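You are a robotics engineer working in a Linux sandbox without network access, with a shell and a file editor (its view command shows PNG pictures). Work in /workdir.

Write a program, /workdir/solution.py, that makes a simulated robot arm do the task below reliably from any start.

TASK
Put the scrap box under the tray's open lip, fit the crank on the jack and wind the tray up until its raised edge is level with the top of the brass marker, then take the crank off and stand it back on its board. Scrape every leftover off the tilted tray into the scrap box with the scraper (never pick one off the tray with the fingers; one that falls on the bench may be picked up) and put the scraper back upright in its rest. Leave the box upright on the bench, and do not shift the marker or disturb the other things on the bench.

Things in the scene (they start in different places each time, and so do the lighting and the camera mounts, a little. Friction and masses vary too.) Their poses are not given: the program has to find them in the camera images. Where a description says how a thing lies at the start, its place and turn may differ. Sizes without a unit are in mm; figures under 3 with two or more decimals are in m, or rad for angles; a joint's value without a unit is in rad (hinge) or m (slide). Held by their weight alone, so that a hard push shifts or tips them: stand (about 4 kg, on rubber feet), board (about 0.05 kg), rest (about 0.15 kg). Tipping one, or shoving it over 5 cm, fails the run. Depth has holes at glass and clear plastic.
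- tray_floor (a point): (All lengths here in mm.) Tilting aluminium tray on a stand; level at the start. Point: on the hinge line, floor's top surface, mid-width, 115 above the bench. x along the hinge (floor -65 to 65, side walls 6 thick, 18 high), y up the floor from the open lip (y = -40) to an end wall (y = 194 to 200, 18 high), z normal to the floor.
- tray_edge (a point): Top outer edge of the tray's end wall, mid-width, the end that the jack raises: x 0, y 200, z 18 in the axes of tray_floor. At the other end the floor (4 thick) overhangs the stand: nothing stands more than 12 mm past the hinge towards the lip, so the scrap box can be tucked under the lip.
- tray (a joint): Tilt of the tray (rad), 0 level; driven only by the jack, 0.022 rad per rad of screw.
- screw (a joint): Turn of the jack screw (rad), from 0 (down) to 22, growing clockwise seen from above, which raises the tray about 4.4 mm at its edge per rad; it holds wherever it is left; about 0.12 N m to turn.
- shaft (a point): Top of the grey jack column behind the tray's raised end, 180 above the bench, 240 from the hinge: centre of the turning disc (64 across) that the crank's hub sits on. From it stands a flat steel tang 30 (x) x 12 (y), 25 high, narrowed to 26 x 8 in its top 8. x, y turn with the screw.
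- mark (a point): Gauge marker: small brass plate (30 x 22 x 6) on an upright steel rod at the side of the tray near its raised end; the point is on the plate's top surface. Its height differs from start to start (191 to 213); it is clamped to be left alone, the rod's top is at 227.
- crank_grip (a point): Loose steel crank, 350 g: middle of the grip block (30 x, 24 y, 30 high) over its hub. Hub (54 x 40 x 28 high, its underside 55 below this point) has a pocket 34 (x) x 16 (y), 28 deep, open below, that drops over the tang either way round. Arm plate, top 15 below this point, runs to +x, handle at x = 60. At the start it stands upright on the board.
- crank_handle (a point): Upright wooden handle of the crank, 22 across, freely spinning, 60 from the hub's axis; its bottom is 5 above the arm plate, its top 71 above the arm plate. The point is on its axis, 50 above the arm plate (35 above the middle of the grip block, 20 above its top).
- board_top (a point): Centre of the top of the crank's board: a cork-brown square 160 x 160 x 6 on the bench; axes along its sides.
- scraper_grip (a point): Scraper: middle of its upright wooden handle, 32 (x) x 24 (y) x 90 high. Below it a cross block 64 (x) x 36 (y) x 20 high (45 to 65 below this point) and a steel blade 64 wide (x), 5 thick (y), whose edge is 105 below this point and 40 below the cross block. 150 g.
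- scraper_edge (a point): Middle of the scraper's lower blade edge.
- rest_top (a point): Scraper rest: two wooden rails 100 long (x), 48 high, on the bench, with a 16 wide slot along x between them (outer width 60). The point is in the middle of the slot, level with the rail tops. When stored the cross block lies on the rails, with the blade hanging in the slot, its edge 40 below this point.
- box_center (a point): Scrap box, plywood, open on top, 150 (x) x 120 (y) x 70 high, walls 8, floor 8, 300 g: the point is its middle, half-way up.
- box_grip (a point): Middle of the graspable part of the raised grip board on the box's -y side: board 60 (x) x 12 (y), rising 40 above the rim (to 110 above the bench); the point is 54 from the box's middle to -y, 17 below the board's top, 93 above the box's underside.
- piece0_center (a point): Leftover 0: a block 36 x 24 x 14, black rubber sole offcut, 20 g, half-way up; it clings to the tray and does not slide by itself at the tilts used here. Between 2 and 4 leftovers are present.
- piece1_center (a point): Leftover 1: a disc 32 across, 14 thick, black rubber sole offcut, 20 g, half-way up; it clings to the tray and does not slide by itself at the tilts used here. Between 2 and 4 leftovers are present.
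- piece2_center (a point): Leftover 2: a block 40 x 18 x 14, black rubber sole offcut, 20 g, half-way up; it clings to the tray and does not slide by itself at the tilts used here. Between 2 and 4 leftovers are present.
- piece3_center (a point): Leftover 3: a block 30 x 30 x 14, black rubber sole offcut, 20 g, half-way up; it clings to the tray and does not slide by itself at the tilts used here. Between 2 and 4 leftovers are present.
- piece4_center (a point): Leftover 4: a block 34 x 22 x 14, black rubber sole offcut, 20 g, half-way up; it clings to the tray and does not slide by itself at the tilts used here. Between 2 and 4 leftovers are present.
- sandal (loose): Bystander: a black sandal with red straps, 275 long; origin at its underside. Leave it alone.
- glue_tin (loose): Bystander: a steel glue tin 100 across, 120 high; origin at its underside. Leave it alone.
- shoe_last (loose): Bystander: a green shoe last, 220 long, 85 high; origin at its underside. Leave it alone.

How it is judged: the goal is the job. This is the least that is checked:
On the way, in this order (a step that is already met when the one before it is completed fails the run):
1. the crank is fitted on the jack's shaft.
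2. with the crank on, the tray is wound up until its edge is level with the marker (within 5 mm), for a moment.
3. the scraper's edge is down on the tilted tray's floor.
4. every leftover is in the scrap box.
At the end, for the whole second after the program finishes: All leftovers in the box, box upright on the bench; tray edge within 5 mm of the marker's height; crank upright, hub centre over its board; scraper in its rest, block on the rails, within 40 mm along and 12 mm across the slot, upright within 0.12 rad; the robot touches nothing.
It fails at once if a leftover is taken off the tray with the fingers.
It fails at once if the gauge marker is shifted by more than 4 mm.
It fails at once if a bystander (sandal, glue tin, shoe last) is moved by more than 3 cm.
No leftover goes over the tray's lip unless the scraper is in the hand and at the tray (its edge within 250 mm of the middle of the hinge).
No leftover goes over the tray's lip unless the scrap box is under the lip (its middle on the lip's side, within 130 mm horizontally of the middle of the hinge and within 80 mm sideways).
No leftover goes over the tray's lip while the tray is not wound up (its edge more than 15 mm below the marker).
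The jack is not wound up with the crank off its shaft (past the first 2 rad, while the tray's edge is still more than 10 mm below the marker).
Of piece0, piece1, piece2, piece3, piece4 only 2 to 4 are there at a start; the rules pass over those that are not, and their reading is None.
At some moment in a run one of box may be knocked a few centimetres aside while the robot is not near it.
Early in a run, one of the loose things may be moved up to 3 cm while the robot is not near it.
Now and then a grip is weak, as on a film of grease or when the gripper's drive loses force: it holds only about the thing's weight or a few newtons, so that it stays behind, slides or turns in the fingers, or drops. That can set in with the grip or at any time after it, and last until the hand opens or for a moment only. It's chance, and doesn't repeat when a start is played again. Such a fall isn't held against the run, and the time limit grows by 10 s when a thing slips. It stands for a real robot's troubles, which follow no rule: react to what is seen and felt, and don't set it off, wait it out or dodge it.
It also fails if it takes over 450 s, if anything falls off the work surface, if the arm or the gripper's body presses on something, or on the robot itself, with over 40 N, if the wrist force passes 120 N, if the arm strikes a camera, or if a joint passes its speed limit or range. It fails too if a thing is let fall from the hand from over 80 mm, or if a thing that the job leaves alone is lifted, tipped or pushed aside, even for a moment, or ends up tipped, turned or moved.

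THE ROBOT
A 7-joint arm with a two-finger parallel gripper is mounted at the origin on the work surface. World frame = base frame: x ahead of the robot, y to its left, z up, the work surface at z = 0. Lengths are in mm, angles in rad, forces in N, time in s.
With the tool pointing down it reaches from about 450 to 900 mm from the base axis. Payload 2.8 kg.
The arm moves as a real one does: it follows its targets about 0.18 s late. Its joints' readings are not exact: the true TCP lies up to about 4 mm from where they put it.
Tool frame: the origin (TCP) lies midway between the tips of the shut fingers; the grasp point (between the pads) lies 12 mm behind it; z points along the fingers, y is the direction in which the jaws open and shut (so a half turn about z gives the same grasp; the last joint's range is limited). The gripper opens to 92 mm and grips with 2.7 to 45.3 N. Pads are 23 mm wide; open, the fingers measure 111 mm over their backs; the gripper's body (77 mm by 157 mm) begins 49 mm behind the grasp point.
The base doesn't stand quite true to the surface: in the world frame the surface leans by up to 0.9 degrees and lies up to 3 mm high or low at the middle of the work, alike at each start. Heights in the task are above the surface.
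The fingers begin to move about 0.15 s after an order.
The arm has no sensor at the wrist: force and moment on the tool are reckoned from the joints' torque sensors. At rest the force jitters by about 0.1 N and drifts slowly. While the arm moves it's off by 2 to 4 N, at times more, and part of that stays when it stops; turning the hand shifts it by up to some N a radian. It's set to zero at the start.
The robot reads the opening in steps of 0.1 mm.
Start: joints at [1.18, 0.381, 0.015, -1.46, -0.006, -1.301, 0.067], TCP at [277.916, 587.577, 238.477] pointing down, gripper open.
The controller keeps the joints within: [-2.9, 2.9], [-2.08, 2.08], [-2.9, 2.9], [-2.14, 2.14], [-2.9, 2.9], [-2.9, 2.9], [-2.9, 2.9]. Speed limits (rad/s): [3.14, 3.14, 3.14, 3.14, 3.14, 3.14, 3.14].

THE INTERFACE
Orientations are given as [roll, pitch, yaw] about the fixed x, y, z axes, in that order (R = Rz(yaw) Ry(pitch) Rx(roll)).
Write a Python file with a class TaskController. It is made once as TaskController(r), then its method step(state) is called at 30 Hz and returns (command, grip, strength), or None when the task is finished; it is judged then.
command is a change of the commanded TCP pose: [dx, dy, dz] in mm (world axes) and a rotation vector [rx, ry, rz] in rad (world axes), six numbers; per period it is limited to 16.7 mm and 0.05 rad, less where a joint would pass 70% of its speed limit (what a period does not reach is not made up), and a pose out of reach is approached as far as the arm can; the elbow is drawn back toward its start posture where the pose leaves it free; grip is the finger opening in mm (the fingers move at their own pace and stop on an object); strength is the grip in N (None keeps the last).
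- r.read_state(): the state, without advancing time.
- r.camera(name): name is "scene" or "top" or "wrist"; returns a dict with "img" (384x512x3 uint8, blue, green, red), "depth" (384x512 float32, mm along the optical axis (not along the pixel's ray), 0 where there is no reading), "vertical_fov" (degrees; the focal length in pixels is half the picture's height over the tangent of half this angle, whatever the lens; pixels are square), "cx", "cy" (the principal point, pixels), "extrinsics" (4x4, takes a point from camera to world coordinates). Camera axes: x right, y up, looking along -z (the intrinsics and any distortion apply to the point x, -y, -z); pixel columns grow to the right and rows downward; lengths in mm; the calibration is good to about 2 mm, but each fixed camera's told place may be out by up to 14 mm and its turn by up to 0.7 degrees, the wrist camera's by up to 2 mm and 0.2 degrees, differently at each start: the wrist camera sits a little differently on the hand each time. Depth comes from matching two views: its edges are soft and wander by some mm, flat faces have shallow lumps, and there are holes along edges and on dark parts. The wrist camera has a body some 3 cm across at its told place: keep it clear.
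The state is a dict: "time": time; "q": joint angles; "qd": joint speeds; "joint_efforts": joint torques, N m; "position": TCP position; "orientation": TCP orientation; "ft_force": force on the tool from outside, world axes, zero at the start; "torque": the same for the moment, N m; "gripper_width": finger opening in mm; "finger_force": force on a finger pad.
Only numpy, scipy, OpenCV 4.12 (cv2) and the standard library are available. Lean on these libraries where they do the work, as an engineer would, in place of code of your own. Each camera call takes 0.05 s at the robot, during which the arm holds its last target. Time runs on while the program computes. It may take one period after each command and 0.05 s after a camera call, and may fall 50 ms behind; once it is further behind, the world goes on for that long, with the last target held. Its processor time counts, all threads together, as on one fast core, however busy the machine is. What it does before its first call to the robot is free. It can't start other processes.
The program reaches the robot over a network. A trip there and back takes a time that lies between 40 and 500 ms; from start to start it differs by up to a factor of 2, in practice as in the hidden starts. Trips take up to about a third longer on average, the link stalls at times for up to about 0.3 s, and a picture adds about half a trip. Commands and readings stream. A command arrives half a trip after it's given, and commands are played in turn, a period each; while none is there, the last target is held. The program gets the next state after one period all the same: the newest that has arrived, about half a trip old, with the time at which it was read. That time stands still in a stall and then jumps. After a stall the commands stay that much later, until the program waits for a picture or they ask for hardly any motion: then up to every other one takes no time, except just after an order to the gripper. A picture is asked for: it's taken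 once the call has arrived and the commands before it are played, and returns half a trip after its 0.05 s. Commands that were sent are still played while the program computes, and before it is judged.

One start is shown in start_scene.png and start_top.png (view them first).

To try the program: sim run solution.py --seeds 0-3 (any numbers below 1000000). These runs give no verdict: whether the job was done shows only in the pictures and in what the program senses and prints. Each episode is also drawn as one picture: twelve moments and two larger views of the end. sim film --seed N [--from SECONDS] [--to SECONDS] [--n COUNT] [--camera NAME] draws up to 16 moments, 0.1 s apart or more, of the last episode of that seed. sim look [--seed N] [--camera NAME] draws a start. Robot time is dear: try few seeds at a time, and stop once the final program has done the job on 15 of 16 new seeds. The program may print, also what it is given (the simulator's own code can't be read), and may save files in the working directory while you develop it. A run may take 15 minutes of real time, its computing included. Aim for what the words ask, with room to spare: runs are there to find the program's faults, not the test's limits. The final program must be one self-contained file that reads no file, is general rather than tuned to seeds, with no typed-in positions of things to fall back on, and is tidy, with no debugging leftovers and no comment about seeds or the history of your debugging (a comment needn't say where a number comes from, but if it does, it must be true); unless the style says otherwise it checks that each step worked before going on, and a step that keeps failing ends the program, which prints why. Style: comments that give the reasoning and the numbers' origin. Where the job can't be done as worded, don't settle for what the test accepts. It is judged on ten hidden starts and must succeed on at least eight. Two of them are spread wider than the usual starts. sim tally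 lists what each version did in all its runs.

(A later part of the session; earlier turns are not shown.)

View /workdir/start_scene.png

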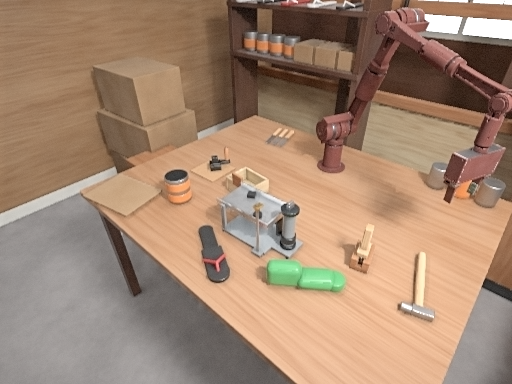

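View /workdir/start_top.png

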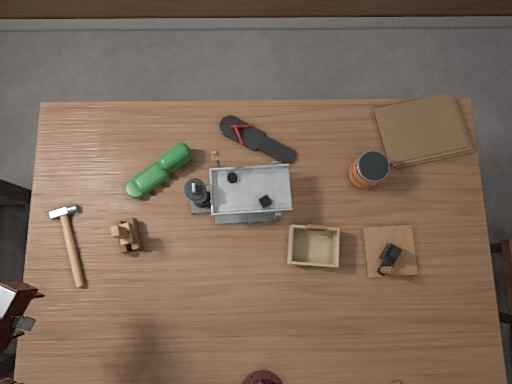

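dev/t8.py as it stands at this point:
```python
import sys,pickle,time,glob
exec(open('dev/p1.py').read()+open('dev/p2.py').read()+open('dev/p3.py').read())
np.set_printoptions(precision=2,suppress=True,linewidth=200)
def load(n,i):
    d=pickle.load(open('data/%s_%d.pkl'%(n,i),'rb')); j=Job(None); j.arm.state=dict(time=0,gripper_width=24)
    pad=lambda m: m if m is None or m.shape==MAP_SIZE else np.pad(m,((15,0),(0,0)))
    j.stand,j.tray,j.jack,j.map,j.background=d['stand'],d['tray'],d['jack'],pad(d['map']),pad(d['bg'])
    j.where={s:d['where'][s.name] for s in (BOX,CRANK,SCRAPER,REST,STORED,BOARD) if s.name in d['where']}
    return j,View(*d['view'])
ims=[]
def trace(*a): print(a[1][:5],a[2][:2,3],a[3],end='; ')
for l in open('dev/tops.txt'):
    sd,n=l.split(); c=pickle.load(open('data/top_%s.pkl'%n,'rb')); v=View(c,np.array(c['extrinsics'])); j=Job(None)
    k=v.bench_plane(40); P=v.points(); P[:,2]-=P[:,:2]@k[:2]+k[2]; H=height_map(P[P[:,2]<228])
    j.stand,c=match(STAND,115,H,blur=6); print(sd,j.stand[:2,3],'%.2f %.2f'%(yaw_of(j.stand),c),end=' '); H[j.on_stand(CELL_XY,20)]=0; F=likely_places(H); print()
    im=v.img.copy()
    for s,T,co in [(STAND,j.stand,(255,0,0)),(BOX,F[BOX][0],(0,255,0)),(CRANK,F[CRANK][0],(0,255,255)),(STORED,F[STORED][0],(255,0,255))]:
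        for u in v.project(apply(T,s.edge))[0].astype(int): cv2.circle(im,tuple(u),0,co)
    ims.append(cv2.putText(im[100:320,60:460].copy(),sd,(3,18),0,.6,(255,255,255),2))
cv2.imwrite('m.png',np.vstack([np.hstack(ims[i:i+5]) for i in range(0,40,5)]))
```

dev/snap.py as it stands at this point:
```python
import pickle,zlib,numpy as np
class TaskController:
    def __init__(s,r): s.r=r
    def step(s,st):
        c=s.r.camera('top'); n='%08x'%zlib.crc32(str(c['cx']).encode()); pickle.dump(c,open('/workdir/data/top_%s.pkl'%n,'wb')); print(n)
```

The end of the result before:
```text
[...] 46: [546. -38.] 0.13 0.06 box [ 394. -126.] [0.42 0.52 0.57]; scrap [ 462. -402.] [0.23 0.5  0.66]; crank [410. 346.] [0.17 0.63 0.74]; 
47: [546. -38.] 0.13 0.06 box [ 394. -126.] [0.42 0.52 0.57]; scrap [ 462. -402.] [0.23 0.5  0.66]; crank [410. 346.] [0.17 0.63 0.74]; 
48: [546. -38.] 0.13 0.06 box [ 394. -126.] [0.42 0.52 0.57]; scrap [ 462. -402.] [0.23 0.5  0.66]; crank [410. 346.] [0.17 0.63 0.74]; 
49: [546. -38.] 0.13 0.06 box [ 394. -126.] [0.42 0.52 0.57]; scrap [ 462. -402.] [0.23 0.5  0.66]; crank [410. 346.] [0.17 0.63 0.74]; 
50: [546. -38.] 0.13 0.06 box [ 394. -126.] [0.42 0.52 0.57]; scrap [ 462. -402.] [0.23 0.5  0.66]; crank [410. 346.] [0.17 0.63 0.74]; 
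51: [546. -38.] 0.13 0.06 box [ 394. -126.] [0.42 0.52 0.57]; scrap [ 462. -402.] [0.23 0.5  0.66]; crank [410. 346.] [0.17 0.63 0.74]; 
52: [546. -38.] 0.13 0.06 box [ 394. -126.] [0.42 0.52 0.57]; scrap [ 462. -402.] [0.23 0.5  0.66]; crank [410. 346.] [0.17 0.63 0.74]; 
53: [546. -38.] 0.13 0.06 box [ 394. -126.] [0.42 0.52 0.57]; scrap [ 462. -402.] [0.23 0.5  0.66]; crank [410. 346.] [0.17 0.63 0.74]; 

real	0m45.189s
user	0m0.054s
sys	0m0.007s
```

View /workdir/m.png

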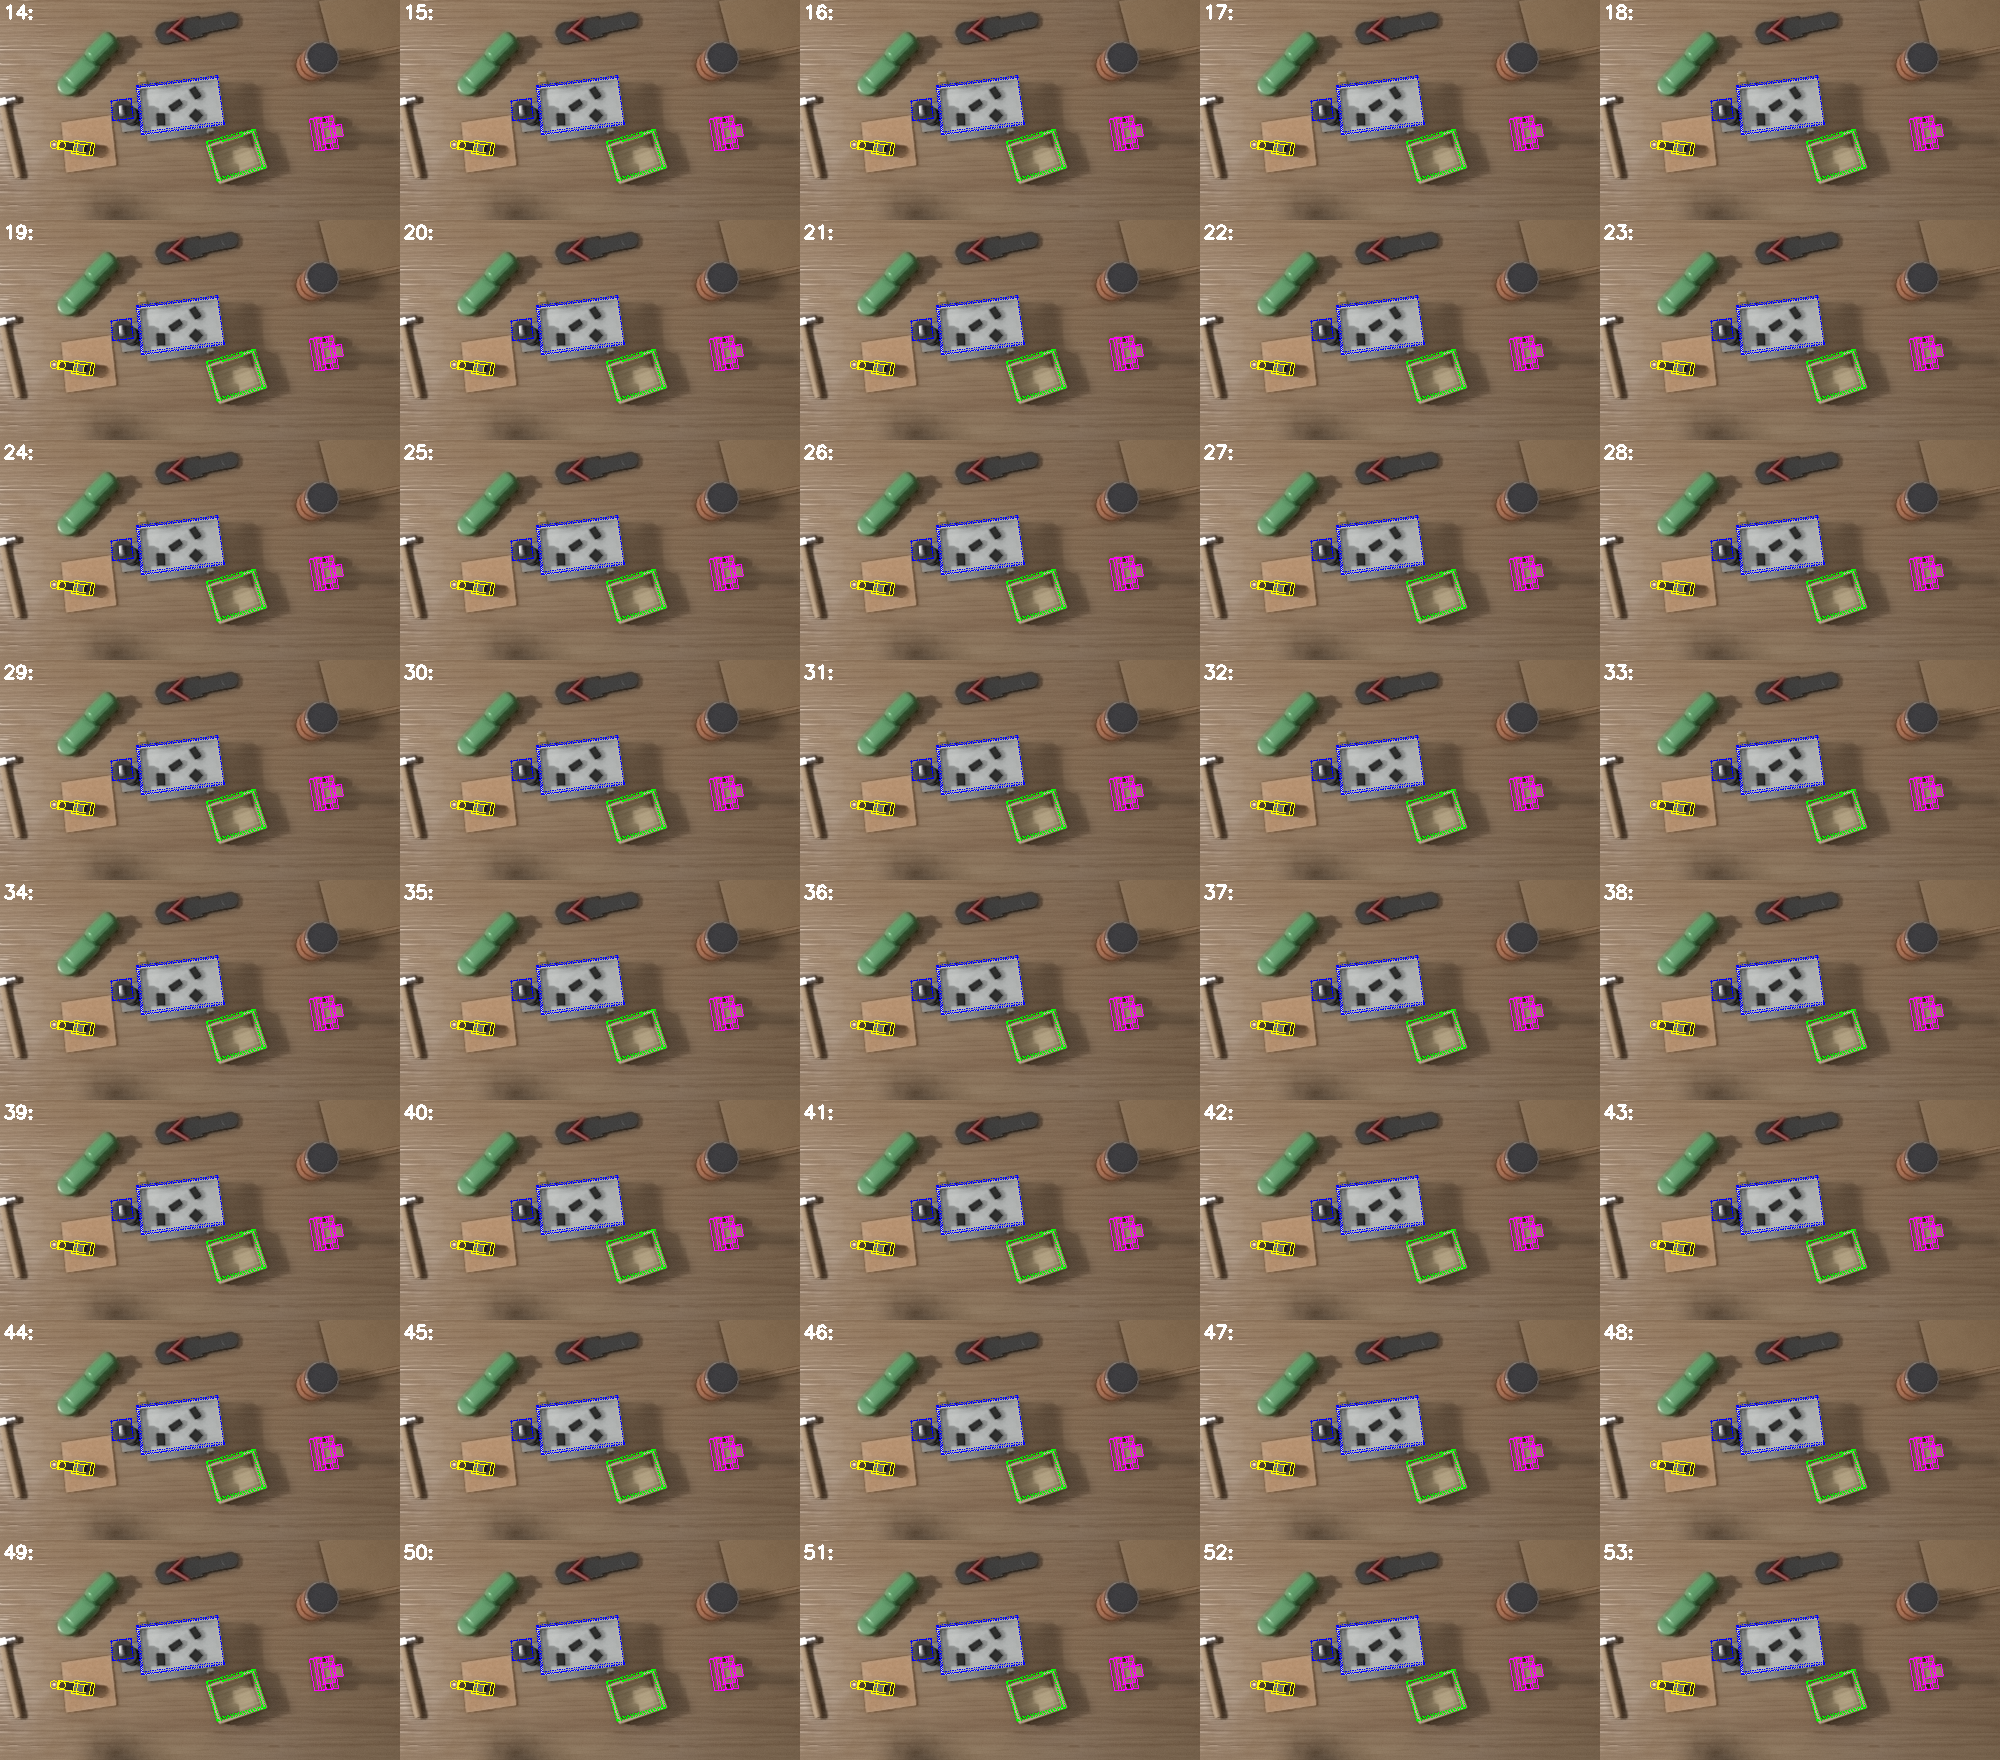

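```bash
cd /workdir; sed -i "s/str(c\['cx'\])/str(c['extrinsics'])/" dev/snap.py; sim run dev/snap.py --seeds 14-53 | grep -E "^seed.*ran|^    [0-9a-f]{8}" | paste - - | awk '{print $2,$NF}' > dev/tops.txt; OMP_NUM_THREADS=1 OPENBLAS_NUM_THREADS=1 python3 dev/t8.py
```

View /workdir/m.png

```text
14: [ 638. -118.] 0.13 0.06 box [434.  58.] [0.28 0.86 0.98]; scrap [430. 322.] [0.23 0.47 0.65]; crank [ 486. -382.] [0.16 0.53 0.78]; 
15: [602. -90.] -0.13 0.06 box [414.  22.] [0.34 0.87 0.96]; scrap [ 418. -354.] [0.15 0.48 0.66]; crank [422. 378.] [0.2  0.68 0.87]; 
16: [582. -54.] 0.00 0.06 box [386.  62.] [0.29 0.84 0.92]; scrap [394. 362.] [0.13 0.48 0.66]; crank [ 422. -362.] [0.15 0.54 0.58]; 
17: [ 562. -130.] 0.00 0.06 box [378. -26.] [0.34 1.   1.01]; scrap [406. 366.] [0.19 0.51 0.67]; crank [ 414. -366.] [0.16 0.47 0.54]; 
18: [606. -82.] -0.13 0.07 box [430. 110.] [0.34 0.47 0.97]; scrap [458. 394.] [0.17 0.51 0.68]; crank [ 474. -370.] [0.16 0.51 0.56]; 
19: [570. -38.] -0.13 0.06 box [406. 102.] [0.27 0.94 1.02]; scrap [426. 438.] [0.14 0.53 0.67]; crank [ 434. -318.] [0.13 0.5  0.83]; 
20: [ 586. -146.] 0.00 0.06 box [394. -10.] [0.26 0.94 0.98]; scrap [402. 346.] [0.15 0.48 0.65]; crank [ 382. -370.] [0.16 0.55 0.58]; 
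21: [602. -90.] -0.13 0.08 box [414.  -6.] [0.36 0.69 0.96]; scrap [ 470. -386.] [0.17 0.49 0.64]; crank [470. 406.] [0.24 0.63 0.79]; 
22: [566. -78.] 0.00 0.07 box [ 374. -146.] [0.31 0.91 0.94]; scrap [486. 414.] [0.18 0.47 0.65]; crank [ 462. -378.] [0.19 0.5  0.54]; 
23: [606. -86.] -0.13 0.06 box [418. -46.] [0.31 0.6  1.19]; scrap [470. 322.] [0.15 0.46 0.68]; crank [ 430. -350.] [0.2  0.53 0.82]; 
24: [614. -94.] 0.00 0.06 box [438. 118.] [0.3  0.92 0.97]; scrap [ 402. -314.] [0.12 0.47 0.67]; crank [422. 370.] [0.17 0.5  0.86]; 
25: [594. -62.] 0.00 0.07 box [390.  10.] [0.29 0.97 1.02]; scrap [ 442. -342.] [0.16 0.64 0.68]; crank [434. 374.] [0.11 0.52 0.78]; 
26: [594. -38.] 0.00 0.07 box [386. 106.] [0.36 0.44 0.96]; scrap [394. 326.] [0.16 0.48 0.64]; crank [ 382. -342.] [0.17 0.5  0.57]; 
27: [626. -70.] 0.00 0.06 box [ 426. -118.] [0.35 0.92 1.03]; scrap [474. 378.] [0.14 0.5  0.69]; crank [ 490. -394.] [0.15 0.56 0.57]; 
28: [586.  10.] -0.13 0.06 box [ 394. -102.] [0.25 0.93 0.95]; scrap [ 498. -298.] [0.15 0.53 0.67]; crank [458. 338.] [0.15 0.51 0.59]; 
29: [ 606. -138.] 0.00 0.07 box [402.  22.] [0.27 0.93 1.1 ]; scrap [ 382. -310.] [0.15 0.51 0.69]; crank [470. 302.] [0.14 0.56 0.79]; 
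30: [ 598. -138.] 0.00 0.06 box [ 386. -146.] [0.29 0.6  0.91]; scrap [ 446. -350.] [0.12 0.53 0.69]; crank [450. 386.] [0.14 0.56 0.57]; 
31: [614. -58.] 0.00 0.06 box [426.  14.] [0.26 0.84 1.01]; scrap [434. 398.] [0.16 0.57 0.69]; crank [ 466. -398.] [0.13 0.54 0.56]; 
32: [594.  -2.] 0.00 0.07 box [ 450. -158.] [0.37 0.99 1.11]; scrap [ 394. -310.] [0.15 0.53 0.56]; crank [498. 442.] [0.18 0.57 0.67]; 
33: [598. -50.] -0.13 0.08 box [398.  74.] [0.34 0.89 0.93]; scrap [ 430. -426.] [0.15 0.49 0.68]; crank [410. 378.] [0.19 0.57 0.6 ]; 
34: [614. -98.] 0.00 0.08 box [394.  50.] [0.27 0.64 0.97]; scrap [438. 338.] [0.16 0.53 0.65]; crank [ 478. -294.] [0.13 0.64 0.83]; 
35: [ 574. -110.] 0.13 0.06 box [386. -62.] [0.32 0.97 0.97]; scrap [378. 390.] [0.18 0.47 0.7 ]; crank [ 394. -402.] [0.15 0.52 0.79]; 
36: [ 598. -118.] 0.00 0.07 box [398. -90.] [0.36 0.97 1.04]; scrap [390. 306.] [0.18 0.55 0.68]; crank [ 410. -418.] [0.18 0.53 0.57]; 
37: [ 638. -114.] 0.13 0.07 box [442. -14.] [0.27 0.93 1.04]; scrap [ 462. -338.] [0.16 0.54 0.67]; crank [422. 310.] [0.14 0.56 0.58]; 
38: [622. -74.] 0.00 0.08 box [426.   6.] [0.31 0.88 0.97]; scrap [394. 354.] [0.18 0.49 0.66]; crank [ 414. -338.] [0.14 0.51 0.55]; 
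39: [618. -66.] 0.00 0.07 box [398. -78.] [0.3  0.97 1.02]; scrap [450. 398.] [0.14 0.52 0.68]; crank [ 422. -326.] [0.19 0.52 0.56]; 
40: [ 558. -134.] -0.13 0.06 box [374. -34.] [0.32 0.96 0.99]; scrap [386. 314.] [0.15 0.5  0.69]; crank [ 382. -450.] [0.18 0.49 0.58]; 
41: [598. -50.] 0.13 0.07 box [378. 122.] [0.33 0.96 0.99]; scrap [454. 326.] [0.19 0.5  0.68]; crank [ 454. -326.] [0.14 0.53 0.62]; 
42: [ 630. -130.] 0.13 0.08 box [438.  74.] [0.28 0.57 0.99]; scrap [462. 330.] [0.16 0.49 0.7 ]; crank [ 446. -410.] [0.2  0.56 0.59]; 
43: [630. -86.] 0.13 0.06 box [434.  26.] [0.28 0.97 0.98]; scrap [414. 374.] [0.18 0.49 0.64]; crank [ 446. -362.] [0.11 0.57 0.57]; 
44: [ 642. -122.] 0.13 0.06 box [ 402. -126.] [0.29 0.92 0.94]; scrap [ 442. -362.] [0.11 0.53 0.64]; crank [494. 294.] [0.15 0.51 0.61]; 
45: [642. -58.] 0.13 0.07 box [430.  26.] [0.31 0.98 1.  ]; scrap [ 446. -358.] [0.14 0.49 0.7 ]; crank [434. 398.] [0.16 0.54 0.77]; 
46: [618. -90.] 0.00 0.08 box [ 446. -158.] [0.3  0.56 0.86]; scrap [ 470. -378.] [0.15 0.65 0.72]; crank [414. 358.] [0.17 0.48 0.54]; 
47: [598. -78.] -0.13 0.06 box [418.  14.] [0.24 0.85 1.2 ]; scrap [434. 410.] [0.16 0.55 0.69]; crank [ 386. -298.] [0.18 0.57 0.8 ]; 
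48: [630. -82.] 0.00 0.07 box [434.  22.] [0.33 0.53 0.84]; scrap [ 434. -406.] [0.15 0.53 0.69]; crank [502. 386.] [0.18 0.54 0.57]; 
49: [610. -46.] 0.00 0.07 box [422. -74.] [0.28 0.53 1.09]; scrap [ 426. -382.] [0.14 0.51 0.69]; crank [398. 418.] [0.21 0.56 0.57]; 
50: [ 634. -118.] 0.13 0.07 box [378.  38.] [0.3  0.57 0.84]; scrap [418. 354.] [0.16 0.48 0.66]; crank [ 390. -302.] [0.16 0.52 0.79]; 
51: [ 586. -110.] -0.13 0.06 box [398. -94.] [0.31 0.54 0.83]; scrap [ 450. -362.] [0.14 0.51 0.71]; crank [378. 354.] [0.19 0.52 0.57]; 
52: [ 606. -126.] -0.13 0.06 box [414. -90.] [0.28 0.92 1.02]; scrap [ 510. -370.] [0.15 0.51 0.7 ]; crank [486. 306.] [0.15 0.54 0.57]; 
53: [546. -38.] 0.13 0.06 box [ 394. -126.] [0.42 0.52 0.57]; scrap [ 462. -402.] [0.23 0.5  0.66]; crank [410. 346.] [0.17 0.63 0.74];
```

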